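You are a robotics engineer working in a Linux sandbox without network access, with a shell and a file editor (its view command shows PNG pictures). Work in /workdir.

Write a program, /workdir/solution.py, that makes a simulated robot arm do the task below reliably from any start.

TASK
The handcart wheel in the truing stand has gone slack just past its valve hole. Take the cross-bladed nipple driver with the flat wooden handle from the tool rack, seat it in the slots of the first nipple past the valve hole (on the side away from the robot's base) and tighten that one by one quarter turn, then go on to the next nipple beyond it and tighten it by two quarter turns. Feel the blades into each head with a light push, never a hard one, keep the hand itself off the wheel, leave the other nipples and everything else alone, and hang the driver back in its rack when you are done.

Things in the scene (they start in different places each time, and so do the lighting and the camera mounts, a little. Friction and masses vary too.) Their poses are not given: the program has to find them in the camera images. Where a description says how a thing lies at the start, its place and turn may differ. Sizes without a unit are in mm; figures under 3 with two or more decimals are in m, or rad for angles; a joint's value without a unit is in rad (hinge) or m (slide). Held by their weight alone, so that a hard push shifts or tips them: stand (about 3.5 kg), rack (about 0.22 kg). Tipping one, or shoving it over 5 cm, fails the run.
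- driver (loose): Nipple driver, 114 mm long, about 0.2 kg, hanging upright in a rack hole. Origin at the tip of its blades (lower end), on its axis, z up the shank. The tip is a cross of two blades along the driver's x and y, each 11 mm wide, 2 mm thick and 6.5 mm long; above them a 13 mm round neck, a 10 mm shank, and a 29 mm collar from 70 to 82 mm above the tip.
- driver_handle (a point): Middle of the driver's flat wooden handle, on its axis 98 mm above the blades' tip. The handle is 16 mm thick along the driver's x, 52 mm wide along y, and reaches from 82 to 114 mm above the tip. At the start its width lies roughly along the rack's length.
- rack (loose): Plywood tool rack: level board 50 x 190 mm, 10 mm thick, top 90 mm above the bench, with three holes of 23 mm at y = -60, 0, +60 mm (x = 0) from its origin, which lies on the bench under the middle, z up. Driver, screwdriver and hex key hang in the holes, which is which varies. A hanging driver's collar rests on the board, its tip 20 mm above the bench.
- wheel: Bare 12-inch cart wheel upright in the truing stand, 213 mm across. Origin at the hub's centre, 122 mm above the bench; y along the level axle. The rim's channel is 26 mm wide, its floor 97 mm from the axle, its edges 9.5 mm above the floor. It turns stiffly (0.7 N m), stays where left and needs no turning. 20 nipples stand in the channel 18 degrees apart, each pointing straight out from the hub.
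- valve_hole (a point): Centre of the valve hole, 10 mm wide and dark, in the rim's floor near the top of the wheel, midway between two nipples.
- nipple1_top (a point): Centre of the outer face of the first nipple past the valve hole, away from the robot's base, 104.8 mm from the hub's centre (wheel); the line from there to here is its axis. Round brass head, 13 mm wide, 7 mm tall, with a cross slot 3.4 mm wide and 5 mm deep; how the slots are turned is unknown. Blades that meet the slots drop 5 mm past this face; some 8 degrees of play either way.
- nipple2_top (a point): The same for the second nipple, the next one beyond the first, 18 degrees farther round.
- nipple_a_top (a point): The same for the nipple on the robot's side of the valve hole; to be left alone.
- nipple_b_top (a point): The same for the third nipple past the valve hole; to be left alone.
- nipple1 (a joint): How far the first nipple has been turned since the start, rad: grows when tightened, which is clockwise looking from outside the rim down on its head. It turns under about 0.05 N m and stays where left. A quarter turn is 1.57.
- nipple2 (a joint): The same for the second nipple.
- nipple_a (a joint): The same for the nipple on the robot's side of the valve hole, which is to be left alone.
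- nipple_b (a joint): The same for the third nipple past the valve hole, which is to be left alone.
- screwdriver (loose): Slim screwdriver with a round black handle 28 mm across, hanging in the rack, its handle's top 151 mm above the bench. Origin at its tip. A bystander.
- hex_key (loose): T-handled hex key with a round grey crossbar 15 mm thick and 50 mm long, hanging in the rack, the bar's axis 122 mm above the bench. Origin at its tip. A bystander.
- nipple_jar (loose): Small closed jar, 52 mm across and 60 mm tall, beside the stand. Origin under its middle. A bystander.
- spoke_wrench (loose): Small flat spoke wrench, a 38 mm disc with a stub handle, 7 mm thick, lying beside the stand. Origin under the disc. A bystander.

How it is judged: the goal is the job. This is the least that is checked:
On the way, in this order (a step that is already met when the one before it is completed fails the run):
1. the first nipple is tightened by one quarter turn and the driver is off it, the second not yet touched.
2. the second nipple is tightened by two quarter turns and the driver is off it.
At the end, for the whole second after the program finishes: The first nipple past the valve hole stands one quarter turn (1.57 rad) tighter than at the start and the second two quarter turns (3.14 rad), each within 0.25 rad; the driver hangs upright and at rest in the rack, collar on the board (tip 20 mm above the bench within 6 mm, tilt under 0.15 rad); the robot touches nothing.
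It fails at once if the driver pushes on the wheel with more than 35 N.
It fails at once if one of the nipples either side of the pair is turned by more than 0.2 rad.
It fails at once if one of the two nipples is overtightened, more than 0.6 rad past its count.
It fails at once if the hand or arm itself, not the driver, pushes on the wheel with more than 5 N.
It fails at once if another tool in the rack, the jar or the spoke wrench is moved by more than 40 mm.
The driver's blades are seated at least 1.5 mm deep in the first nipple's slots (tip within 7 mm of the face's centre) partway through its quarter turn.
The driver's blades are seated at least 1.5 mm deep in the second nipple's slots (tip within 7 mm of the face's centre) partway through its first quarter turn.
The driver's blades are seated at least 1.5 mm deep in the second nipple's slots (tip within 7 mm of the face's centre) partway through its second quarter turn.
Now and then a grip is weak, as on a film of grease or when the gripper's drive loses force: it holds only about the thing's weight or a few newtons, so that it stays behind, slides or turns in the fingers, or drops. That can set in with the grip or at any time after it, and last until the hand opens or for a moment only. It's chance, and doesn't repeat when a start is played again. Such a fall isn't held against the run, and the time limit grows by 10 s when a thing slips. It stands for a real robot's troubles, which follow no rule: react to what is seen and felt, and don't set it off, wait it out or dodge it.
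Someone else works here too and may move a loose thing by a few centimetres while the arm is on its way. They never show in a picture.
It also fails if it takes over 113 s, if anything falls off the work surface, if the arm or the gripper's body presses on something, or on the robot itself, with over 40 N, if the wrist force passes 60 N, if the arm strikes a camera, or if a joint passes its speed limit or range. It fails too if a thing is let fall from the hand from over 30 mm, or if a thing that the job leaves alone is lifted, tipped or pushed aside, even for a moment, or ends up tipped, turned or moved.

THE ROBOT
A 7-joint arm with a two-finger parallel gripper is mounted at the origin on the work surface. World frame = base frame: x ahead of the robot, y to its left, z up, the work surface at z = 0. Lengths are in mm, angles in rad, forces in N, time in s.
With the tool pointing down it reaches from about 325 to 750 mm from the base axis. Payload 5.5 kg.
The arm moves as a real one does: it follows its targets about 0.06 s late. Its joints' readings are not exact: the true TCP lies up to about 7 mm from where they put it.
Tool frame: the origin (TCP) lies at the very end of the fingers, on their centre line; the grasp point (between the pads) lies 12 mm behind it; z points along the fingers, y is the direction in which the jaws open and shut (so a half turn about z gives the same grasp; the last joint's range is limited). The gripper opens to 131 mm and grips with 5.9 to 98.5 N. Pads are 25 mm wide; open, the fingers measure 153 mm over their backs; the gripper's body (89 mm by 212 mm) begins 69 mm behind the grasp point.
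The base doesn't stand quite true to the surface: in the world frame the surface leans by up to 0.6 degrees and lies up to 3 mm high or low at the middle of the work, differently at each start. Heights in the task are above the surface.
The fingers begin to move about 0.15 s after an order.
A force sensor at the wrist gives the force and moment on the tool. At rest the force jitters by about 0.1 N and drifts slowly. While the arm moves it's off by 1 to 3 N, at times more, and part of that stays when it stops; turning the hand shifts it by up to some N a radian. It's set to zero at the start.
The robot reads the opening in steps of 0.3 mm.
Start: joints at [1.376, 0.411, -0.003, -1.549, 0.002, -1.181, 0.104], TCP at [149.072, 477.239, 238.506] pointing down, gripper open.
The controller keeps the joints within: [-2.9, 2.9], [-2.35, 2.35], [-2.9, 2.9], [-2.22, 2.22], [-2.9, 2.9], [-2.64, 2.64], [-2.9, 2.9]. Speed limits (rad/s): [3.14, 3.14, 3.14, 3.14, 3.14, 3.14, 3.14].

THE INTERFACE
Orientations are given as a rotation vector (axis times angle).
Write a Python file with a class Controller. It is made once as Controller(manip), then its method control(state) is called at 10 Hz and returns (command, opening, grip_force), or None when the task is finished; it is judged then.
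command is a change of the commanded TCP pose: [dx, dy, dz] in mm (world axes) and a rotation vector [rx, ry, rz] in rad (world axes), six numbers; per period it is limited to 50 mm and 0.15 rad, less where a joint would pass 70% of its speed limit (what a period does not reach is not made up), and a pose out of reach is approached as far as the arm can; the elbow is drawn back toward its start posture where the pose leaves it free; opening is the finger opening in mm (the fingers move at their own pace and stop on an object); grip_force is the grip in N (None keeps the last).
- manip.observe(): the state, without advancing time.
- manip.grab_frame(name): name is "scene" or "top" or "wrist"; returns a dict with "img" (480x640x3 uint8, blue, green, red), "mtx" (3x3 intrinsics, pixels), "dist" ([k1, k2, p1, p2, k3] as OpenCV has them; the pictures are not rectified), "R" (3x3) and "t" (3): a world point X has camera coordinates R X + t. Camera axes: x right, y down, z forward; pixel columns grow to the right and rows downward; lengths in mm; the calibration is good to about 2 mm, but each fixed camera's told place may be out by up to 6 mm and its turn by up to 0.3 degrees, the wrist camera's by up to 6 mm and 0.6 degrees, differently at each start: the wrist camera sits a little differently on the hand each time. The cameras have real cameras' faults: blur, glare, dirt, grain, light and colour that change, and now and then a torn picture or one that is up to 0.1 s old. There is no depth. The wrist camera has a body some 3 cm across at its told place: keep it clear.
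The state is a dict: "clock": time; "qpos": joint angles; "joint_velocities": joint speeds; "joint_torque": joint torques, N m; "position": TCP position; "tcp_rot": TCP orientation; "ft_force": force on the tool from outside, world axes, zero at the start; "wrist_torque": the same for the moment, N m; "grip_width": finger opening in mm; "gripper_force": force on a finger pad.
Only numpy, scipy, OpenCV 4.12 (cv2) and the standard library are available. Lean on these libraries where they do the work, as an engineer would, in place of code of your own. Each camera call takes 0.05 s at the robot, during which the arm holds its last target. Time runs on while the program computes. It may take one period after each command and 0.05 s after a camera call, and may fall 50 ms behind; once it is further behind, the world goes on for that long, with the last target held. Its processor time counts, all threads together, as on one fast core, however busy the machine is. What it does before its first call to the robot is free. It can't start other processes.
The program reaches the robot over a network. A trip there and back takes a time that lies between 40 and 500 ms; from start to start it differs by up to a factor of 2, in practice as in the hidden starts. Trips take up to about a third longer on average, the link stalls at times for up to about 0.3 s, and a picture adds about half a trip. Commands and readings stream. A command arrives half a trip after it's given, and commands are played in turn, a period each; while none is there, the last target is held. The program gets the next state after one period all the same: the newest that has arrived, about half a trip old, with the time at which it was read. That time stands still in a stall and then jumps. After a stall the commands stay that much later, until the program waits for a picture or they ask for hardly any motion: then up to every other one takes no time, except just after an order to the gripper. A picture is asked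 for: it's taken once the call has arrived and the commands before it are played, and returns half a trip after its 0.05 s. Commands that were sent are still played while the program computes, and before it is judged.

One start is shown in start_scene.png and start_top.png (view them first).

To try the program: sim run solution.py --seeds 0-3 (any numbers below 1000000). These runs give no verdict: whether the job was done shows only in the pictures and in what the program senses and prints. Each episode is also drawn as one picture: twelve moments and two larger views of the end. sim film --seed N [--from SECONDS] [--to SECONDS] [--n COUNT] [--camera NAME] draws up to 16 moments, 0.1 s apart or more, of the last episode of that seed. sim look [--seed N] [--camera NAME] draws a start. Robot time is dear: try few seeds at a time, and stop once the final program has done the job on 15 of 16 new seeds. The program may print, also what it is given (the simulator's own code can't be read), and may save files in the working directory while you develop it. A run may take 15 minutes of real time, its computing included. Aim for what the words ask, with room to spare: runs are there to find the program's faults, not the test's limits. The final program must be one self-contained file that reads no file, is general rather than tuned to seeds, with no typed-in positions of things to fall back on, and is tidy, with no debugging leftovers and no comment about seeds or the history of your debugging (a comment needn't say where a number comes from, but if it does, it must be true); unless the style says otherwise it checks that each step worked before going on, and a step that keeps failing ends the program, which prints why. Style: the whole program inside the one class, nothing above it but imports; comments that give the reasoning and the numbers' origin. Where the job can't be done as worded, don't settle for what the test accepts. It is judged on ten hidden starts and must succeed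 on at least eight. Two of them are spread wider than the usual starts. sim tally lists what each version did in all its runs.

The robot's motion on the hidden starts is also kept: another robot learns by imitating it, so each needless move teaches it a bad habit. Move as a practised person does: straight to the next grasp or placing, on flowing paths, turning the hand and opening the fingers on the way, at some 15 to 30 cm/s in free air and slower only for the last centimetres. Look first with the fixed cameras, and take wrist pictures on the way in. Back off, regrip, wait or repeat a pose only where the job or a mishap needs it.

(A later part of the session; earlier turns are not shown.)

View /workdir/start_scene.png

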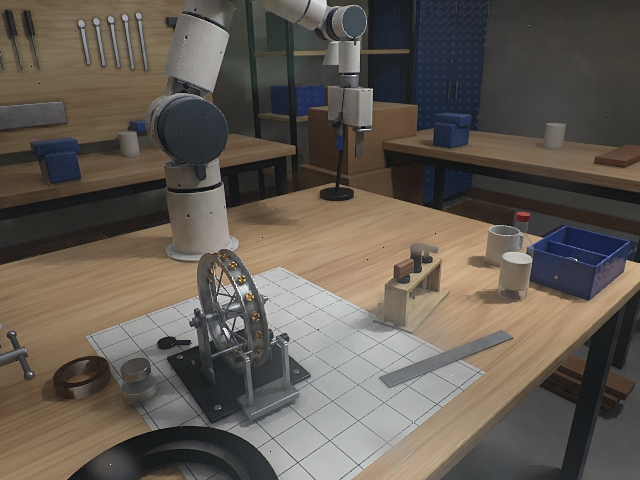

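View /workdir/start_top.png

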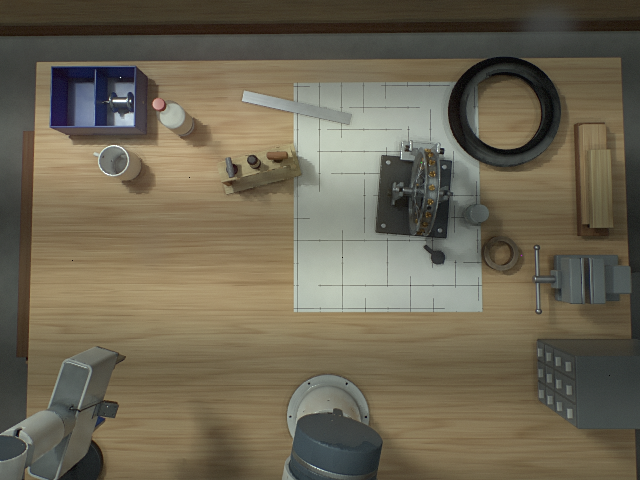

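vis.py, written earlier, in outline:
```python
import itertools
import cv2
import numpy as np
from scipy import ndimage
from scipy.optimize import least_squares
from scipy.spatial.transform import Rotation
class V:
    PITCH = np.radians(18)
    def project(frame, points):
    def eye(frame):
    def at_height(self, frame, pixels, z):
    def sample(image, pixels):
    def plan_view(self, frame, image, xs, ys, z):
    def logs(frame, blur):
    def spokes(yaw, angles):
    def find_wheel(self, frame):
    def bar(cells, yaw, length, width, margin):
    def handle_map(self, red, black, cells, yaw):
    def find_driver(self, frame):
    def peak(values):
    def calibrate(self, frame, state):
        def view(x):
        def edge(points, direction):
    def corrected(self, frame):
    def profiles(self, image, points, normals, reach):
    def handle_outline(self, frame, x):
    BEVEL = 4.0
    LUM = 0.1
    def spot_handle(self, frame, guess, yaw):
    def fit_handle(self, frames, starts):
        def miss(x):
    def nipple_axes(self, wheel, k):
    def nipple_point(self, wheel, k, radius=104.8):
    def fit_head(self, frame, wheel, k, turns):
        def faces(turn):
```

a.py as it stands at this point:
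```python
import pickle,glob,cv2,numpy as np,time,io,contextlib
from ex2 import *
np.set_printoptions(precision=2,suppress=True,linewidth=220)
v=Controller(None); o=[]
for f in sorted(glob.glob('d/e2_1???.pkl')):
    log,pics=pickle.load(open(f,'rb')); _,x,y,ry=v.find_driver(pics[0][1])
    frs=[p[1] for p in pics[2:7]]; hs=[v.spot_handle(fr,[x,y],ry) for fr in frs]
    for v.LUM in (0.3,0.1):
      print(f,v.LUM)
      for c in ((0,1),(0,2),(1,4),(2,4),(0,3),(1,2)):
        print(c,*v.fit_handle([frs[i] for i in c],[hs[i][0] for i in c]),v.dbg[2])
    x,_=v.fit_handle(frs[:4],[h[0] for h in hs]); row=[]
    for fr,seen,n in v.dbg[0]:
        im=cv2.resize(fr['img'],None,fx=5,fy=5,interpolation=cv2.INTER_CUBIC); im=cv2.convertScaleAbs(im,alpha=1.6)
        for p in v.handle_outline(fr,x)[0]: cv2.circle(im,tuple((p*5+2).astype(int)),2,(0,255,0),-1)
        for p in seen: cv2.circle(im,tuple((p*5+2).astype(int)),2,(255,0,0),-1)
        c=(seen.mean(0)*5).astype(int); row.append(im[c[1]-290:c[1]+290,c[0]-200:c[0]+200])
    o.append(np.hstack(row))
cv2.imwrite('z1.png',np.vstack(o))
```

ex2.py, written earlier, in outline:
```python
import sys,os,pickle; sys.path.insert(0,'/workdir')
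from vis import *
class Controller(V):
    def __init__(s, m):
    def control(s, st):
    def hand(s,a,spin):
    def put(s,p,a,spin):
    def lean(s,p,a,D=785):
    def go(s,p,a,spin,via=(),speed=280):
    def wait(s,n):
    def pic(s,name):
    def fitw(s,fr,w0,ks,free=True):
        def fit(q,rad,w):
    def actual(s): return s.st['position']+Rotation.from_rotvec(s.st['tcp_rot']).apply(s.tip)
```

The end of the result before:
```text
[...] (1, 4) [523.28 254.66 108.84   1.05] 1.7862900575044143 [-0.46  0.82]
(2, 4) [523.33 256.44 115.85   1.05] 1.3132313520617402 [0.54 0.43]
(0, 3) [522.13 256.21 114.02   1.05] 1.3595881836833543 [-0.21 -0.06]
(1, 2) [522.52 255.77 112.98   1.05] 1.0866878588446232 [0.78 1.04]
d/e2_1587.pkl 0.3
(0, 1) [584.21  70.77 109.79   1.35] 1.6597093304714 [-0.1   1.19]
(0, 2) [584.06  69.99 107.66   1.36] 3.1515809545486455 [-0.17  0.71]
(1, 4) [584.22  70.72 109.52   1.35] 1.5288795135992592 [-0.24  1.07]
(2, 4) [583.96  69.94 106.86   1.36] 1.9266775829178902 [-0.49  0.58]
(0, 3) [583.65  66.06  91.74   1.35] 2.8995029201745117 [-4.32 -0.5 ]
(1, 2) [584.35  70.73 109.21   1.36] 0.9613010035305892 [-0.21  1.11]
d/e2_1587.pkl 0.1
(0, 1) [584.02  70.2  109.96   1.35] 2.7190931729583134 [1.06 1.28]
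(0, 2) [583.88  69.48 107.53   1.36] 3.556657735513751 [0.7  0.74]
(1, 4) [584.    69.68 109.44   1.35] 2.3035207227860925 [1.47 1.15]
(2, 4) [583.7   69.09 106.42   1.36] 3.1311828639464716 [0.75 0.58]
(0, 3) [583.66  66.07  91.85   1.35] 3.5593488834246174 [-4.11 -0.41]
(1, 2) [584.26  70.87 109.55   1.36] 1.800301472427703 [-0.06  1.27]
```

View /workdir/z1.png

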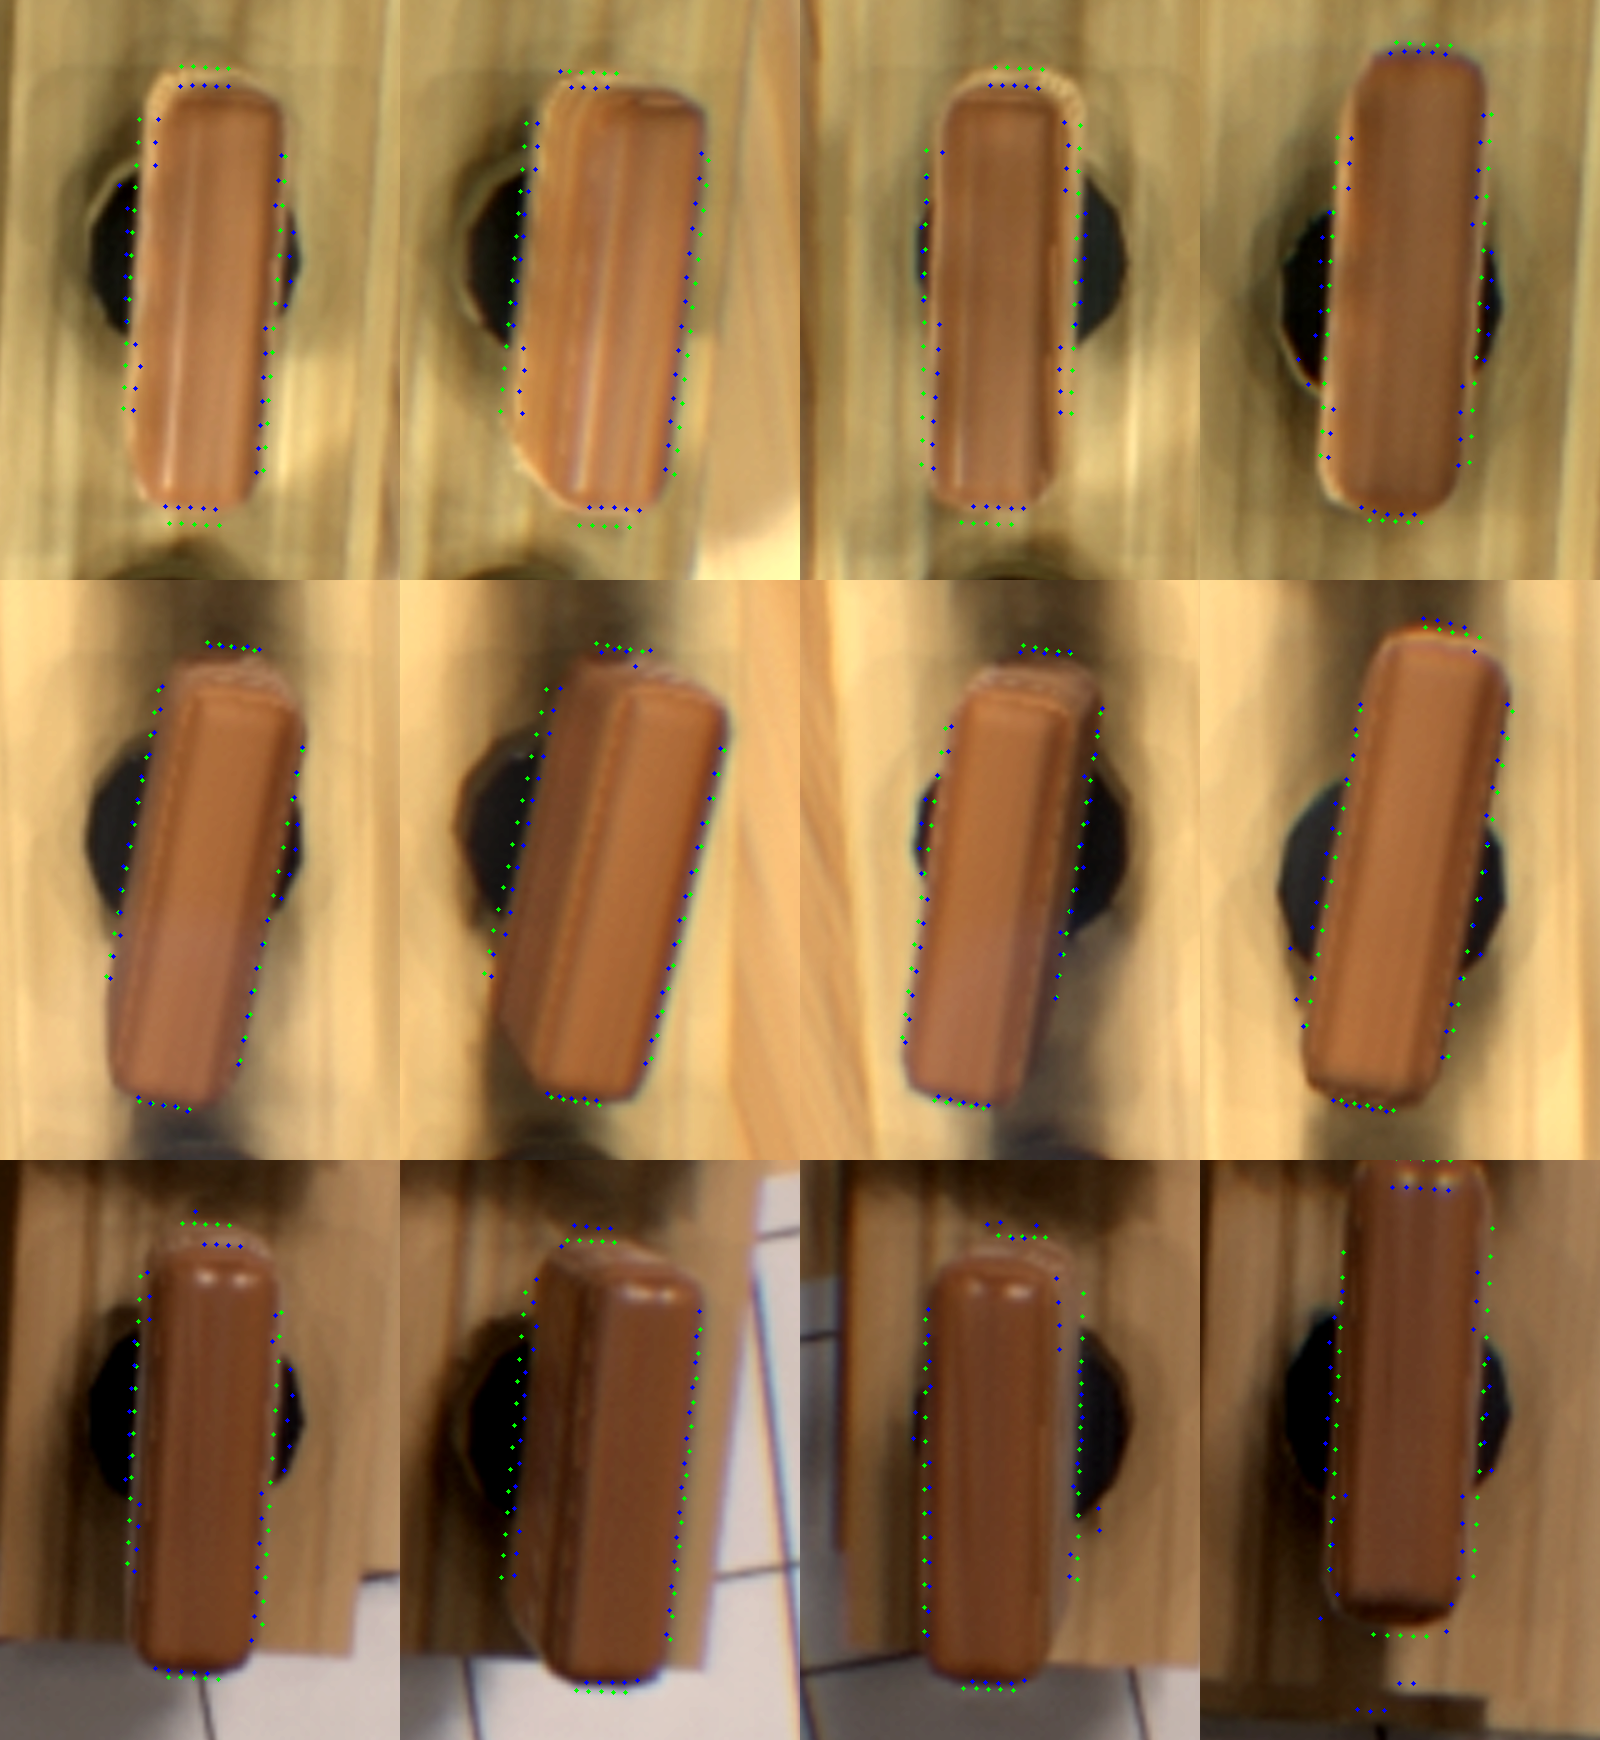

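```bash
cd /workdir; cat > a.py <<'E'
import pickle,glob,cv2,numpy as np,time
from vis import *
v=V(); rows=[]
for i in (482,527):
    log,pics=pickle.load(open('d/e2_%d.pkl'%i,'rb'))
    d={p[0]:p[1] for p in pics}; r=[]
    for k in ('lift','A','D0','D1'):
        r.append(cv2.convertScaleAbs(cv2.resize(d[k]['img'][250:298,320:368],None,fx=10,fy=10,interpolation=cv2.INTER_CUBIC),alpha=2))
    rows.append(np.hstack(r))
cv2.imwrite('z1.png',np.vstack(rows))
E
python3 a.py
```

View /workdir/z1.png

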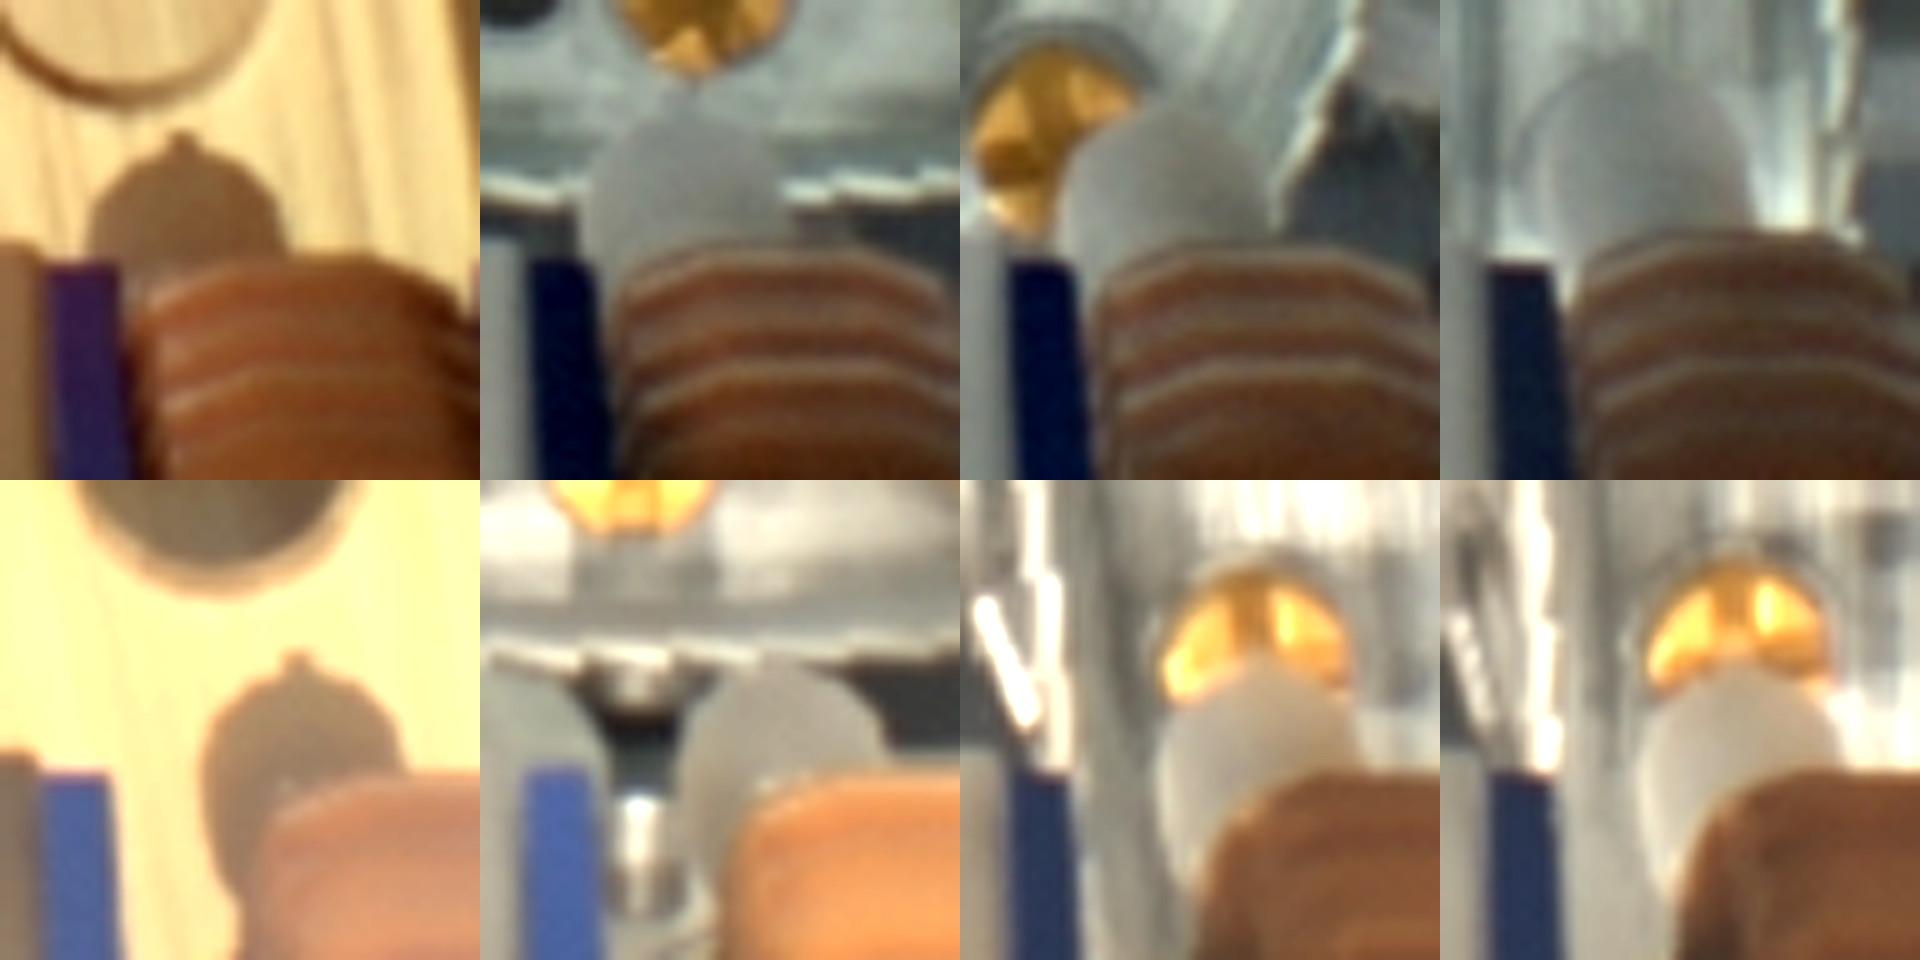

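```bash
cd /workdir; cat > a.py <<'E'
import pickle,glob,cv2,numpy as np,time
from vis import *
np.set_printoptions(precision=2,suppress=True,linewidth=220)
log,pics=pickle.load(open('d/e2_482.pkl','rb'))
print([(p[0],p[3]) for p in pics[2:]])
for i,(st,P,R,tag,tip) in enumerate(log):
    if (i%6==0 and i>30) or np.linalg.norm(st['ft_force'])>5: print(i,'%.1f'%st['clock'],tag,st['position'],st['position']-P,st['ft_force'],st['wrist_torque'],'%.1f %.1f'%(st['grip_width'],st['gripper_force']),st['qpos'][[2,3,6]])
r=[cv2.convertScaleAbs(cv2.resize(p[1]['img'][250:298,320:368],None,fx=8,fy=8,interpolation=cv2.INTER_CUBIC),alpha=2) for p in pics[3:]]+[np.zeros((384,384,3),np.uint8)]*2
log,pics=pickle.load(open('d/ex1.pkl','rb'))
r=r[:10]+[cv2.resize(pics[k][1]['img'][240:288,325:373],None,fx=8,fy=8,interpolation=cv2.INTER_CUBIC) for k in (5,6,9,11,-1)]
cv2.imwrite('z1.png',np.vstack([np.hstack(r[i:i+5]) for i in (0,5,10)]))
E
python3 a.py
```

View /workdir/z1.png

```text
[('hover', 24), ('lift', 63), ('A', 89), ('B0', 106), ('C0', 189), ('D0', 249), ('B1', 271), ('C1', 354), ('D1', 414)]
36 5.0  [491.06 240.97 107.62] [ 0.89  2.95 13.06] [ 0.01 -1.04 -0.1 ] [-0.02 -0.02 -0.02] 56.0 0.0 [-0.02 -1.55 -1.01]
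42 5.6  [491.08 240.61  96.26] [0.91 2.59 1.69] [0.52 0.08 0.19] [-0.03 -0.    0.01] 55.7 0.0 [-0.02 -1.56 -0.98]
44 5.8  [490.65 241.11  96.14] [0.49 3.1  1.58] [-14.1   -0.59  16.72] [-0.24  2.08 -0.14] 19.3 95.3 [-0.02 -1.56 -0.98]
45 5.9  [493.75 241.33  97.59] [3.58 3.31 3.02] [-0.24  2.56 24.99] [0.12 0.12 0.  ] 15.7 128.6 [-0.02 -1.56 -0.98]
46 6.0  [493.75 241.3   97.64] [3.58 3.29 3.07] [-1.19  1.88 23.07] [-0.06  0.22 -0.01] 15.7 130.0 [-0.02 -1.56 -0.98]
47 6.1  [493.78 241.32  97.64] [3.61 3.3  1.69] [-1.91  1.36 23.22] [-0.16  0.45 -0.  ] 15.7 130.0 [-0.01 -1.56 -0.98]
48 6.2  [493.78 241.32  97.64] [ 3.61  3.3  -3.18] [-2.02  1.34 23.11] [-0.16  0.47 -0.02] 15.7 130.1 [-0.01 -1.56 -0.98]
49 6.3  [493.77 241.33  97.64] [  3.6    3.31 -12.55] [-1.72  1.67 22.81] [-0.13  0.38 -0.01] 15.7 130.0 [-0.01 -1.56 -0.98]
50 6.3  [493.76 241.32  97.64] [  3.6    3.3  -26.44] [-1.59  1.78 22.65] [-0.12  0.32 -0.  ] 15.7 130.0 [-0.01 -1.57 -0.98]
51 6.5  [493.77 241.27  97.84] [  3.6    3.26 -43.6 ] [-0.03  0.21 10.91] [-0.29 -0.01  0.  ] 15.7 127.0 [-0.01 -1.57 -0.97]
54 6.8  [490.16 239.89 124.07] [ -0.01   1.87 -73.62] [ 0.45 -0.23 -1.29] [ 0.03 -0.09  0.01] 15.7 118.0 [-0.   -1.55 -0.97]
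60 7.4  [491.18 240.28 230.44] [  1.01   2.26 -14.13] [-1.04 -0.3  -0.42] [-0.02  0.04  0.01] 15.7 118.0 [ 0.02 -1.42 -0.96]
66 8.4  [491.54 240.89 246.96] [ 11.61  20.55 -33.69] [ 0.25  0.28 -1.75] [ 0.03 -0.03  0.  ] 15.7 118.0 [ 0.04 -1.39 -0.95]
72 9.0  [483.4  183.79 316.36] [-21.19 103.57 -27.28] [-0.8  -1.13 -1.67] [-0.04  0.06  0.01] 15.7 118.0 [ 0.03 -1.35 -1.03]
78 9.6  [522.04  33.41 360.18] [-33.71 105.07  -0.72] [ 0.72  1.59 -1.1 ] [-0.01  0.01  0.  ] 15.7 118.0 [ 0.01 -1.2  -1.28]
84 10.2  [ 577.39 -124.65  371.27] [-20.63  58.31   7.64] [0.03 0.58 0.64] [-0.05 -0.02  0.  ] 15.7 118.0 [ 0.09 -0.88 -1.49]
90 11.4  [ 600.18 -181.34  365.35] [1.84 2.76 4.5 ] [ 0.26  0.08 -1.91] [-0.01 -0.03 -0.01] 16.0 35.7 [ 0.21 -0.71 -1.53]
96 12.0  [ 598.54 -178.82  351.75] [ 5.33 -1.96 27.47] [ 1.91 -0.53 -1.42] [ 0.   -0.03 -0.02] 16.0 35.7 [ 0.22 -0.82 -1.7 ]
102 12.6  [ 594.15 -173.58  323.93] [1.31 2.88 2.48] [ 0.33  0.63 -1.54] [ 0.04  0.01 -0.  ] 16.0 35.7 [ 0.23 -1.   -2.05]
108 13.7 down0 [ 594.32 -173.6   323.87] [ 3.59 13.45  4.21] [ 0.29  0.42 -1.58] [ 0.02  0.04 -0.01] 16.0 35.7 [ 0.23 -1.   -2.05]
114 14.3 down0 [ 592.98 -186.24  322.16] [3.46 2.33 6.09] [ 0.44  0.63 -1.45] [ 0.01  0.04 -0.01] 16.0 35.7 [ 0.23 -1.   -2.08]
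120 14.9 down0 [ 590.6  -186.14  317.02] [1.09 0.87 2.17] [ 0.35  0.37 -1.53] [ 0.04  0.04 -0.02] 16.0 35.7 [ 0.22 -1.01 -2.08]
126 15.5 down0 [ 591.62 -183.41  316.26] [1.38 3.06 2.61] [ 0.44  0.51 -1.66] [ 0.03  0.02 -0.01] 16.0 35.7 [ 0.22 -1.02 -2.07]
132 16.1 down0 [ 592.01 -183.59  315.93] [1.84 3.38 3.48] [-0.03 -0.12 -1.81] [ 0.01  0.04 -0.  ] 16.0 35.7 [ 0.22 -1.02 -2.07]
138 16.7 down0 [ 591.91 -183.87  314.98] [1.89 3.3  3.72] [ 0.22  0.4  -1.83] [0.03 0.03 0.01] 16.0 35.7 [ 0.22 -1.02 -2.07]
144 17.3 down0 [ 591.77 -184.13  313.93] [1.8  3.05 3.87] [ 0.34  0.44 -1.87] [ 0.02  0.04 -0.02] 16.0 35.7 [ 0.22 -1.02 -2.08]
150 17.9 down0 [ 591.61 -184.37  312.01] [1.52 2.67 3.16] [ 0.43  0.54 -1.69] [ 0.03  0.02 -0.01] 16.0 35.7 [ 0.22 -1.03 -2.08]
156 18.5 down0 [ 591.88 -183.89  310.78] [1.72 3.15 3.12] [ 0.23  0.47 -1.4 ] [ 0.06  0.03 -0.  ] 16.0 35.7 [ 0.22 -1.03 -2.08]
162 19.1 down0 [ 591.87 -184.13  309.59] [1.72 3.06 3.13] [ 0.2   0.18 -1.85] [ 0.02  0.03 -0.01] 16.0 35.7 [ 0.22 -1.03 -2.08]
168 19.7 down0 [ 591.93 -183.95  308.38] [1.78 3.25 3.13] [ 0.16  0.32 -1.49] [0.04 0.05 0.  ] 16.0 35.7 [ 0.22 -1.03 -2.08]
174 20.3 down0 [ 591.88 -184.12  307.2 ] [1.73 3.14 3.14] [ 0.21  0.21 -1.97] [0.   0.03 0.  ] 16.0 35.7 [ 0.21 -1.04 -2.08]
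180 20.9 hold0 [ 591.9  -184.22  306.01] [1.74 3.02 2.55] [ 0.11  0.05 -1.8 ] [ 0.04  0.04 -0.03] 16.0 35.7 [ 0.21 -1.04 -2.08]
186 21.5 hold0 [ 591.86 -184.1   305.76] [1.7  3.14 2.3 ] [ 0.32  0.09 -1.77] [ 0.01  0.05 -0.  ] 16.0 35.7 [ 0.21 -1.04 -2.08]
192 22.5 turn0 [ 591.81 -184.2   305.76] [1.65 3.02 0.81] [ 0.31  0.12 -1.62] [0.02 0.04 0.01] 16.0 35.7 [ 0.21 -1.04 -2.08]
198 23.1 turn0 [ 592.81 -183.95  307.64] [-1.16  2.3   2.67] [ 0.37  0.91 -1.62] [0.   0.04 0.  ] 16.0 35.7 [ 0.21 -1.03 -2.04]
204 23.7 turn0 [ 597.8  -182.68  307.34] [-0.89  3.67  2.35] [-0.35 -0.45 -2.1 ] [ 0.03  0.03 -0.  ] 16.0 35.7 [ 0.17 -1.   -1.74]
210 24.3 turn0 [ 602.37 -183.17  307.27] [-0.81  4.64  2.22] [ 0.93 -0.63 -1.37] [ 0.03  0.02 -0.02] 16.0 35.7 [ 0.14 -0.96 -1.47]
216 24.9 turn0 [ 606.71 -185.    307.22] [-0.34  5.5   2.1 ] [-0.02 -0.19 -2.23] [ 0.02  0.02 -0.01] 16.0 35.7 [ 0.12 -0.93 -1.19]
222 25.5 turn0 [ 610.28 -187.97  307.2 ] [0.3  6.23 2.  ] [-0.34 -0.32 -2.46] [0.01 0.01 0.  ] 16.0 35.7 [ 0.1  -0.91 -0.9 ]
228 26.1 turn0 [ 612.9  -191.95  307.2 ] [1.18 6.64 1.92] [ 0.24  0.08 -1.81] [ 0.02  0.01 -0.01] 16.0 35.7 [ 0.09 -0.89 -0.62]
234 26.7 up [ 614.64 -194.14  306.94] [2.91 4.41 1.33] [-0.75 -0.03 -1.6 ] [ 0.03 -0.02 -0.01] 16.0 35.7 [ 0.09 -0.87 -0.42]
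240 27.3 up [ 614.12 -195.33  308.86] [  1.52   0.6  -16.64] [ 0.05 -0.38 -1.63] [-0.   -0.07 -0.01] 16.0 35.7 [ 0.12 -0.89 -0.41]
246 27.9 up [ 614.5  -192.28  332.21] [ 1.41  2.17 -4.52] [-0.74 -0.25 -1.83] [0.01 0.01 0.  ] 16.0 35.7 [ 0.17 -0.83 -0.39]
252 29.0  [ 614.78 -191.43  339.34] [-4.5   2.12  6.13] [-0.54  0.02 -1.81] [ 0.01  0.05 -0.02] 16.0 35.7 [ 0.2  -0.82 -0.38]
258 29.6  [ 627.05 -189.57  334.23] [-10.74   3.97  13.52] [ 0.74 -0.1  -1.97] [ 0.01 -0.08  0.01] 16.0 35.7 [ 0.36 -0.72 -0.8 ]
264 30.2  [ 643.79 -192.02  322.05] [-0.45  3.92  6.15] [ 0.2   0.19 -2.42] [-0.06 -0.2  -0.  ] 16.0 35.7 [ 0.69 -0.45 -1.49]
270 30.8  [ 645.51 -193.15  318.23] [1.26 2.79 2.34] [ 0.22 -0.07 -1.62] [-0.02 -0.19 -0.01] 16.0 35.7 [ 0.87 -0.48 -1.57]
276 31.9 down1 [ 649.75 -176.3   317.45] [3.93 5.75 4.96] [ 0.78  2.34 -1.61] [ 0.26 -0.26 -0.03] 16.0 35.7 [ 0.89 -0.53 -1.53]
282 32.5 down1 [ 646.95 -179.73  313.62] [3.02 7.04 3.44] [ 0.43 -0.07 -1.62] [-0.04 -0.22 -0.01] 16.0 35.7 [ 0.85 -0.56 -1.52]
288 33.1 down1 [ 644.66 -184.95  312.45] [0.88 2.86 3.56] [-0.14  0.15 -1.83] [-0.02 -0.17  0.  ] 16.0 35.7 [ 0.83 -0.57 -1.53]
294 33.7 down1 [ 645.56 -184.53  311.45] [1.83 2.54 3.75] [ 0.42  0.72 -1.79] [-0.02 -0.19 -0.01] 16.0 35.7 [ 0.82 -0.56 -1.54]
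300 34.3 down1 [ 645.76 -184.49  309.92] [2.93 2.88 3.22] [ 0.29 -0.08 -1.74] [-0.04 -0.21 -0.  ] 16.0 35.7 [ 0.8  -0.56 -1.54]
306 34.9 down1 [ 644.14 -184.3   306.68] [1.95 3.19 1.05] [ 0.32 -0.09 -1.63] [-0.04 -0.19  0.02] 16.0 35.7 [ 0.78 -0.57 -1.54]
312 35.5 down1 [ 643.81 -184.43  307.48] [1.84 3.07 3.05] [ 0.35 -0.18 -1.57] [-0.03 -0.21  0.01] 16.0 35.7 [ 0.76 -0.57 -1.55]
318 36.1 down1 [ 643.71 -184.45  306.79] [1.96 2.98 3.55] [-0.04  0.14 -1.59] [-0.03 -0.21 -0.01] 16.0 35.7 [ 0.74 -0.57 -1.55]
324 36.7 down1 [ 643.41 -184.34  305.68] [1.94 3.   3.6 ] [ 0.17  0.01 -1.87] [-0.05 -0.21  0.  ] 16.0 35.7 [ 0.73 -0.57 -1.55]
330 37.3 down1 [ 643.11 -184.25  304.45] [1.98 3.   3.52] [ 0.15  0.27 -1.67] [-0.03 -0.2  -0.02] 16.0 35.7 [ 0.72 -0.58 -1.55]
336 37.9 down1 [ 642.75 -184.15  303.12] [1.98 3.   3.32] [ 0.37  0.2  -1.6 ] [-0.03 -0.21 -0.02] 16.0 35.7 [ 0.7  -0.58 -1.56]
342 38.5 down1 [ 642.37 -184.05  301.73] [1.98 3.01 3.07] [ 0.54 -0.01 -1.89] [-0.03 -0.18  0.  ] 16.0 35.7 [ 0.69 -0.58 -1.56]
348 39.1 hold1 [ 641.86 -183.79  300.8 ] [1.47 3.28 2.15] [ 0.45  0.36 -1.43] [-0.04 -0.19 -0.  ] 16.0 35.7 [ 0.68 -0.58 -1.56]
354 39.7 turn1 [ 642.35 -183.95  300.99] [1.52 3.23 0.9 ] [ 0.26  0.09 -1.79] [-0.03 -0.21 -0.  ] 16.0 35.7 [ 0.67 -0.58 -1.56]
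360 40.7 turn1 [ 642.37 -184.38  302.43] [-0.02  2.95  2.54] [ 0.22  0.25 -1.78] [-0.02 -0.2  -0.  ] 16.0 35.7 [ 0.67 -0.56 -1.56]
366 41.3 turn1 [ 646.95 -181.35  301.66] [0.08 7.33 2.36] [ 0.85  0.23 -1.08] [-0.04 -0.22  0.01] 16.0 35.7 [ 0.67 -0.52 -1.38]
372 41.9 turn1 [ 649.95 -186.21  301.2 ] [-0.82  5.08  2.44] [-0.37  0.16 -0.98] [-0.02 -0.21 -0.01] 16.0 35.7 [ 0.68 -0.46 -1.1 ]
378 42.5 turn1 [ 654.49 -185.67  300.73] [0.74 9.24 2.41] [ 0.41 -1.32 -1.44] [-0.03 -0.23  0.  ] 16.0 35.7 [ 0.74 -0.43 -0.82]
384 43.1 turn1 [ 658.03 -190.59  301.42] [2.46 8.67 3.41] [-1.63  0.36 -1.84] [-0.05 -0.19  0.  ] 16.0 35.7 [ 0.82 -0.43 -0.51]
390 43.7 turn1 [ 659.32 -195.27  299.92] [3.26 8.68 2.05] [-0.97 -0.29 -1.12] [-0.04 -0.21  0.01] 16.0 35.7 [ 0.89 -0.45 -0.21]
396 44.3 turn1 [ 659.21 -199.9   298.16] [3.42 6.41 0.3 ] [-1.49  0.76 -1.93] [-0.07 -0.22  0.  ] 16.0 35.7 [ 0.93 -0.46  0.08]
402 44.9 up [ 657.3  -203.2   300.01] [-0.79  2.76 -4.6 ] [-0.57  0.09 -1.84] [-0.04 -0.2  -0.  ] 16.0 35.7 [ 0.98 -0.51  0.16]
408 45.5 up [ 663.98 -202.14  320.73] [-1.59  2.7  -5.71] [-1.06  0.19 -1.75] [-0.01 -0.25 -0.02] 16.0 35.7 [ 1.33 -0.46  0.17]
```

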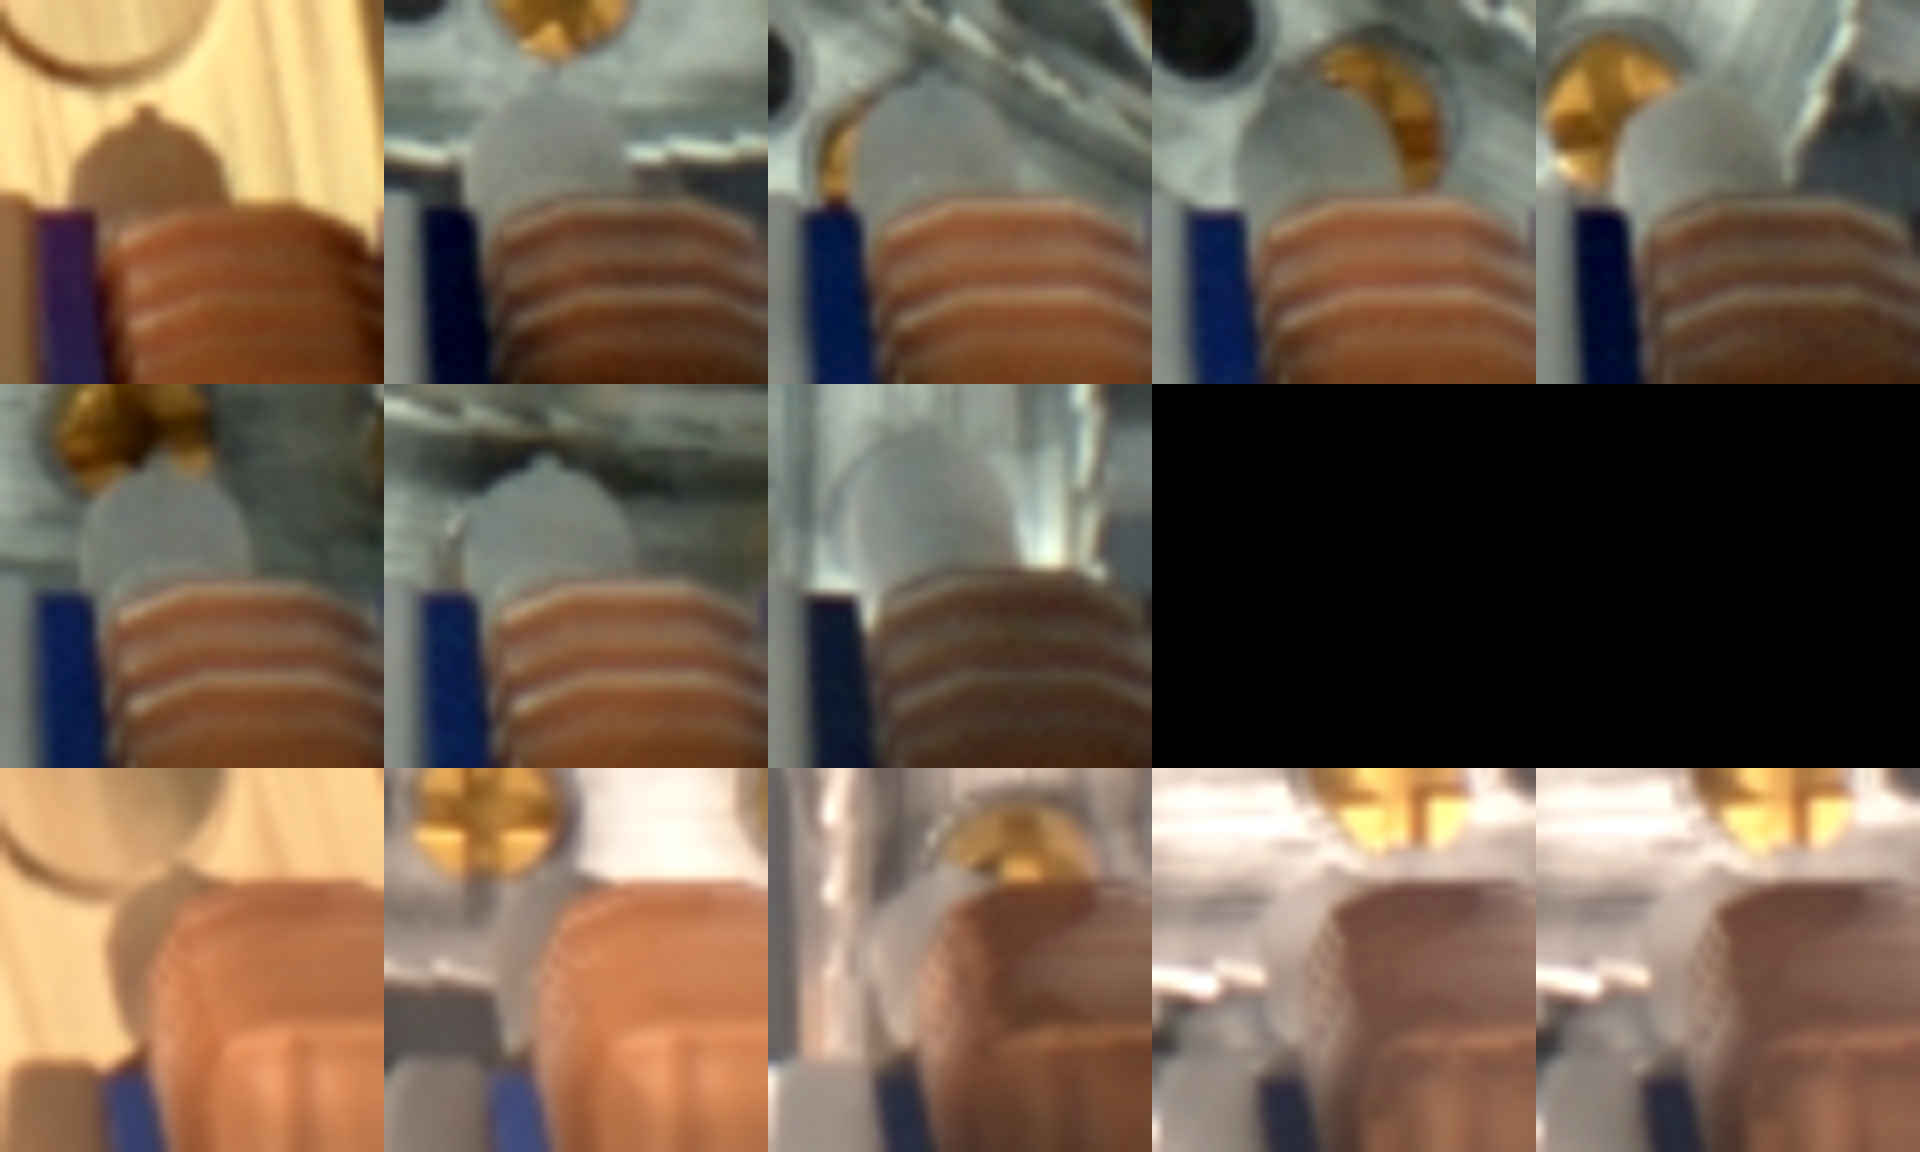

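```bash
cd /workdir; sed -i 's/LUM = 0.1/LUM = 0.3/' vis.py; cat >> vis.py <<'E'

    def fit_neck(self, frame, tip):
        arc = np.radians(np.r_[-70:-19:10, 20:71:10])
        ring = np.c_[np.cos(arc), np.sin(arc), 0 * arc]
        def outline(tips, radius):
            return self.project(frame, (tips[..., None, :] + [0, 0, -6.5] + radius * ring) @ frame["hand"].T + frame["tcp"])
        b, g, r = self.logs(frame, 0.6)
        wood = r + g - 1.3 * b
        tips = tip + np.mgrid[-9:9.1:0.4, -3:3.1:0.4, 0:1].reshape(3, -1).T
        rise = self.sample(wood, outline(tips, 7.6)) - self.sample(wood, outline(tips, 5.2))
        score = np.tanh(rise / 0.25).mean(1)
        tip = tips[score.argmax()]
        points = outline(tip, 6.4)
        normals = outline(tip, 7.4) - points
        normals /= np.linalg.norm(normals, axis=1, keepdims=True)
        slope = np.abs(self.profiles(frame["img"][..., 1:].astype(np.float32).sum(2), points, normals, 2.0))
        seen = points + normals * (0.25 * np.array([self.peak(s) for s in slope]) - 2.0)[:, None]
        fit = least_squares(lambda x: ((outline(np.r_[x, tip[2]], 6.4) - seen) * normals).sum(1), tip[:2], loss="soft_l1", f_scale=0.3)
        self.dbg = seen, fit.fun
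        return np.r_[fit.x, tip[2]], score.max(), np.median(np.abs(fit.fun))
E
cat > ex4.py <<'E'
import sys; sys.path.insert(0,'/workdir')
from ex2 import *
import ex2
np.set_printoptions(precision=2,suppress=True,linewidth=220)
class Controller(ex2.Controller):
    def pic(s,name):
        f=yield from super().pic(name)
        if np.linalg.norm(f['tcp']-s.P)>2: print('sync',f['tcp']-s.P); s.P=f['tcp'].copy(); s.p=s.P+s.R@s.tip
        return f
    def run(s):
        s.tip=np.array([-13,0,90.])
        top=s.m.grab_frame('top'); f=s.m.grab_frame('wrist'); st=s.m.observe(); print(s.calibrate(f,st)); s.pics+=[('top',top),('start',f,st)]
        s.P=st['position'].copy(); s.R=Rotation.from_rotvec(st['tcp_rot']).as_matrix()
        s.p,s.a,s.spin=s.P+s.R@s.tip,-s.R[:,2],np.arctan2(s.R[1,0],s.R[0,0])
        hub,yaw,first=s.find_wheel(top); _,x,y,ry=s.find_driver(top); s.id=int(x); print('id',s.id)
        s.open=50; ex=np.array([np.cos(ry),np.sin(ry),0]); ey=np.cross(UP,ex); hov=np.array([x,y,100])-26*ex
        yield from s.go(hov+90*ey+[0,0,20],UP,ry)
        f1=yield from s.pic('h1'); h1,q=s.spot_handle(f1,[x,y],ry); print(h1,q); hov=h1[:3]-26*ex-[0,0,18]
        yield from s.go(hov,UP,h1[3])
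        f2=yield from s.pic('h2'); h2,q=s.spot_handle(f2,h1,ry); h,res=s.fit_handle([f1,f2],[h1,h2]); print('handle',h,res,s.dbg[2]); home=h[:3]-[0,0,98]
        yield from s.go(home,UP,h[3],via=[home+[0,0,40]],speed=150); yield from s.wait(2)
        s.open=0; yield from s.wait(8)
        R=Rotation.from_rotvec(s.st['tcp_rot']).as_matrix(); t=R.T@(home-s.st['position']); print('tip',t,s.st['grip_width'],s.st['gripper_force']); t[1]=0
        yield from s.go(s.p+[0,0,152]-8*ex,UP,s.spin,via=[s.p+[0,0,152]]*2,speed=200)
        f=yield from s.pic('lift')
        if s.st['grip_width']<12: return
        s.tip,q,res=s.fit_neck(f,t); print('neck',s.tip,q,s.dbg[1]); s.p=s.P+s.R@s.tip
        w=np.r_[hub,yaw,first,0]; n=s.nipple_axes(w,0)[:,2]; spin=yaw+np.pi/2; ex=np.array([np.cos(spin),np.sin(spin),0])
        p=s.nipple_point(w,0)+40*n-22*ex
        yield from s.go(p,s.lean(p,n),spin,via=[np.r_[s.p[:2]*.9,p[2]]])
        f=yield from s.pic('A'); hub,yaw,first=s.find_wheel(f); w=np.r_[hub,yaw,first,0]
        b,g,r=s.logs(f,.7); ks=[-2,-1,0,1,2,3]; w0=w.copy()
        for it in range(2):
            q=[s.head_centre(f,(r+g)/2-b,w,k) for k in ks]
            fit=least_squares(lambda x:np.r_[(s.project(f,[s.nipple_point(x,k,101.5) for k in ks])-q).ravel(),(x-w0)*[0,0,0,0,5,30]],w,x_scale=[1,1,1,.01,.01,.01],loss='soft_l1',f_scale=.5); w=fit.x
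        print('wheel',w,fit.fun)
        T=np.radians(np.arange(0,90,7.5)); H={k:s.fit_head(f,w,k,T) for k in (0,1)}
        for k in (0,1):
            ax=s.nipple_axes(w,k); n=ax[:,2]; top=s.nipple_point(w,k); a=s.lean(top,n,795)
            def spin_for(turn,near):
                d=s.hand(a,0).T@ax[:,:2]@[np.cos(turn),np.sin(turn)]; sp=-np.arctan2(d[1],d[0]); return near+(sp-near+np.pi/4)%(np.pi/2)-np.pi/4
            sp=spin_for(H[k][1],spin)
            print('lean',np.degrees(np.arccos(min(1,a@n))),'spin',np.degrees(sp-spin))
            yield from s.go(top+12*n-14*s.hand(a,sp)[:,0],a,sp,speed=120); yield from s.wait(2)
            f=yield from s.pic('B%d'%k)
            for it in range(2):
                px,turn,q1,q2=s.fit_head(f,w,k,T); X=s.at_height(f,[px],s.nipple_point(w,k)[2])[0]; print('B',X-s.nipple_point(w,k),np.degrees([turn,H[k][1]]),q1,q2); w[:3]+=X-s.nipple_point(w,k)
            top=s.nipple_point(w,k); sp=spin_for(turn,sp)
            u=s.eye(f)-top; u/=u@n
            R=s.hand(a,sp); u=R@(s.mount[1]-s.tip); u/=u@n
            yield from s.go(top+7*u,a,sp,speed=60); yield from s.wait(2)
            bias=np.zeros(3); hgt=7; s.tag='down%d'%k; F0=np.mean([l[0]['ft_force'] for l in s.log[-2:]],0); s.extra=(top,n,F0); s.pics.append(('geo%d'%k,top,n,u,len(s.log)))
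            while hgt>-12:
                if np.linalg.norm(s.st['ft_force']-F0)>2.5: break
                hgt-=.2
                e=top-s.actual(); e-=u*(e@n); bias+=.1*e
                yield s.put(top+hgt*u+bias,a,sp)
            print('touch',hgt,(s.actual()-top)@n,s.R.T@(s.st['ft_force']-F0)); p=s.p.copy()
            def adm(Fd):
                F=s.st['ft_force']-F0; ax=F@n; lat=F-ax*n
                return n*np.clip((ax-Fd)*.02,-.15,.15)+.02*lat
            s.tag='hold%d'%k; yield from s.wait(6)
            s.tag='adm%d'%k
            for i in range(50): p=p+adm(5); yield s.put(p,a,sp)
            print('end',(s.actual()-top)@n,s.R.T@(s.st['ft_force']-F0)); f=yield from s.pic('C%d'%k); p=s.p.copy()
            s.tag='turn%d'%k
            for i in range(55):
                if i<45: sp-=np.radians(98/45)
                p=p+adm(3); yield s.put(p,a,sp)
            s.tag='up'; yield from s.go(s.p+17*n,a,sp,speed=50); yield from s.go(s.p-14*s.R[:,0],a,sp,speed=50); f=yield from s.pic('D%d'%k); s.tag=''
            print('after',np.degrees(s.fit_head(f,w,k,T)[1]))
E
sim run ex4.py --seeds 2-4 | grep -v -E "File|try|~~"; cat > show.py <<'E'
import pickle,sys,numpy as np
from scipy.spatial.transform import Rotation as Ro
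np.set_printoptions(precision=2,suppress=True,linewidth=220,floatmode='fixed',sign=' ')
log,pics=pickle.load(open('d/e2_%s.pkl'%sys.argv[1],'rb'))
for g in [p for p in pics if p[0].startswith('geo')]:
    _,top,n,u,i0=g; F0=log[i0][0]['ft_force']; M0=log[i0][0]['wrist_torque']; R0=log[i0][2]
    for i in range(i0,len(log),int(sys.argv[2])):
        st,P,R,tag,tip=log[i]
        if tag=='': break
        Ra=Ro.from_rotvec(st['tcp_rot']).as_matrix()
        print(i,'%.1f'%st['clock'],tag,'cmd',R0.T@(P+R@tip-top),'act',R0.T@(st['position']+Ra@tip-top),'F',R0.T@(st['ft_force']-F0),'M',R0.T@(st['wrist_torque']-M0)*10,'%.1f'%np.degrees(Ro.from_matrix(R0.T@Ra).as_rotvec()[2]),st['grip_width'].__round__(1),round(st['gripper_force']))
E
```

```text
seed 2: ran (58.81 s, 0.53 s of it while the program computed)
  peaks (forces smoothed over 0.04 s; joint_speed as a share of its limit): {'wrist_N': 9.76, 'joint_speed': 0.37}
  printed:
    [ 5.49 -2.11  0.05  0.01]
    id 527
    sync [1.4  3.91 2.63]
    [520.5  257.5  118.     1.12] 0.86713564
    handle [522.71 255.98 114.95   1.04] 1.4025809879318996 [0.97 1.26]
    tip [-12.41  -0.36  88.72] 15.68 59.91484522819519
    neck [-12.91  -0.08  88.72] 0.9046932 [ 0.09  0.02  0.13  0.07 -0.07 -0.23 -0.12 -0.02  0.11  0.18  0.08 -0.09]
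    wheel [ 453.56 -282.66  113.07   -0.45   -0.22    0.02] [ 0.21  0.08 -0.12  0.04 -0.54  0.02  0.18 -0.13  0.92 -0.61 -0.41  0.68  0.   -0.   -0.    0.   -0.03  0.75]
    lean 0.0 spin 2.9829594731635765
    B [1.07 0.6  0.  ] [1.21 0.9 ] 0.9405348868242933 3.4652738354996973
    B [-0.03 -0.01  0.  ] [1.  0.9] 0.9431059364257233 3.603540260904499
    touch -3.200000000000005 -3.0121279827608607 [ 0.54 -0.5  -2.46]
    end 0.07769042264351543 [ 0.13  0.68 -0.16]
    after 5.580126025903066
    lean 0.0 spin 7.563816948378368
    B [-0.72  0.06  0.  ] [7.3  5.25] 0.9489784412630747 4.3249345136914625
    B [0.02 0.07 0.  ] [7.29 5.25] 0.9498862030128697 4.360237560395796
    touch -4.800000000000006 -4.290563680832374 [ 0.34 -0.12 -2.75]
    end -3.3679553237094066 [ 0.29 -0.57  0.07]
    after 12.781826925094043
    Traceback (most recent call last):
    StopIteration
seed 3: ran (52.72 s, 0.53 s of it while the program computed)
  peaks (forces smoothed over 0.04 s; joint_speed as a share of its limit): {'wrist_N': 6.54, 'joint_speed': 0.36}
  printed:
    [ 1.18 -0.76  3.39  0.  ]
    id 587
    sync [1.88 4.63 5.52]
    [580.5  70.  118.    1.4] 0.95112073
    handle [583.86  70.78 111.9    1.35] 1.8788509828599753 [0.7  1.55]
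    tip [-13.23   0.81  88.33] 15.68 59.602142572402954
    neck [-21.36  -2.97  88.33] 0.7636187 [ 1.13  0.98  0.42 -0.43 -2.01 -2.01  0.17 -0.68  0.72  0.9   1.18 -1.06]
    wheel [ 520.73 -187.57  110.09   -0.23   -0.13    0.02] [-0.01  0.01  0.21  0.17 -0.45  0.02 -0.03 -0.26  0.68 -0.51 -0.23  0.84  0.   -0.   -0.    0.   -0.02  0.73]
    lean 0.0 spin -17.172999513487742
    B [1.37 0.98 0.  ] [73.8  72.13] 0.8907937451243807 2.329070212407104
    B [-0.01 -0.    0.  ] [73.96 72.13] 0.8918703428813837 2.345493023879247
    touch 3.1999999999999966 3.849568802645114 [ 0.21 -0.53 -2.92]
    end 3.449638015284488 [ 0.11  0.42 -4.93]
    after 75.2849428666205
    lean 0.0 spin 21.29045264730952
    B [-0.98  0.02  0.  ] [20.12 20.37] 0.8746739730393259 2.32736652096266
    B [-0.01  0.01  0.  ] [20.23 20.37] 0.8766177090202407 2.3469988303619957
    touch 4.1999999999999975 4.887879183418854 [ 0.04  0.36 -2.54]
    end 4.351554678880907 [ 0.07  0.28 -4.85]
    after 20.535223414022738
    Traceback (most recent call last):
    StopIteration
seed 4: ran (51.05 s, 0.55 s of it while the program computed)
  peaks (forces smoothed over 0.04 s; joint_speed as a share of its limit): {'wrist_N': 11.61, 'joint_speed': 0.42}
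  printed:
    [-0.08 -0.69 -3.11 -0.01]
    id 492
    sync [1.03 4.51 5.56]
    [496.   331.   118.     1.29] 0.7930599
    handle [495.4  330.31 117.06   1.34] 1.3684697804223327 [3.1  1.17]
    tip [-13.65  -0.42  88.97] 15.68 59.967302083969116
    neck [-19.15  -3.63  88.97] 0.57671076 [ 1.98  1.9   1.2  -0.3  -1.02 -1.18 -0.36  0.67  0.23 -0.05  0.48  0.02]
    wheel [577.45 -95.8  117.05  -0.66  -0.16   0.01] [ 0.2  -0.09 -0.17  0.17 -0.29  0.13  0.14 -0.15  0.58 -0.62 -0.35  0.49  0.   -0.   -0.    0.   -0.08  0.23]
    lean 0.0 spin 16.557652007234303
    B [0.38 0.17 0.  ] [15.69 15.95] 0.9033829866400417 2.575326124170615
    B [-0.    0.02  0.  ] [15.65 15.95] 0.90609735499658 2.6435039448817084
    touch 4.799999999999998 4.430329638259477 [-0.04 -0.28 -3.33]
    end 4.20924834646877 [ 0.15 -0.43 -5.9 ]
    after 14.746520884250438
    lean 0.0 spin -3.5138497882035993
    B [-1.13  1.53  0.  ] [-2.6  85.81] 0.9173178273640379 3.022278135511419
    B [ 0.01 -0.01  0.  ] [-2.71 85.81] 0.9174639960857038 3.023125143506344
    touch 1.9999999999999958 3.341042480021681 [ 0.03 -0.13 -3.1 ]
    end 2.9642317456257765 [ 0.51  0.46 -5.56]
    after -3.2785866673147566
    Traceback (most recent call last):
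    StopIteration
seed 2 drawn, picture: /workdir/pics/film_23_2.png
seed 3 drawn, picture: /workdir/pics/film_23_3.png
seed 4 drawn, picture: /workdir/pics/film_23_4.png
3 run
```

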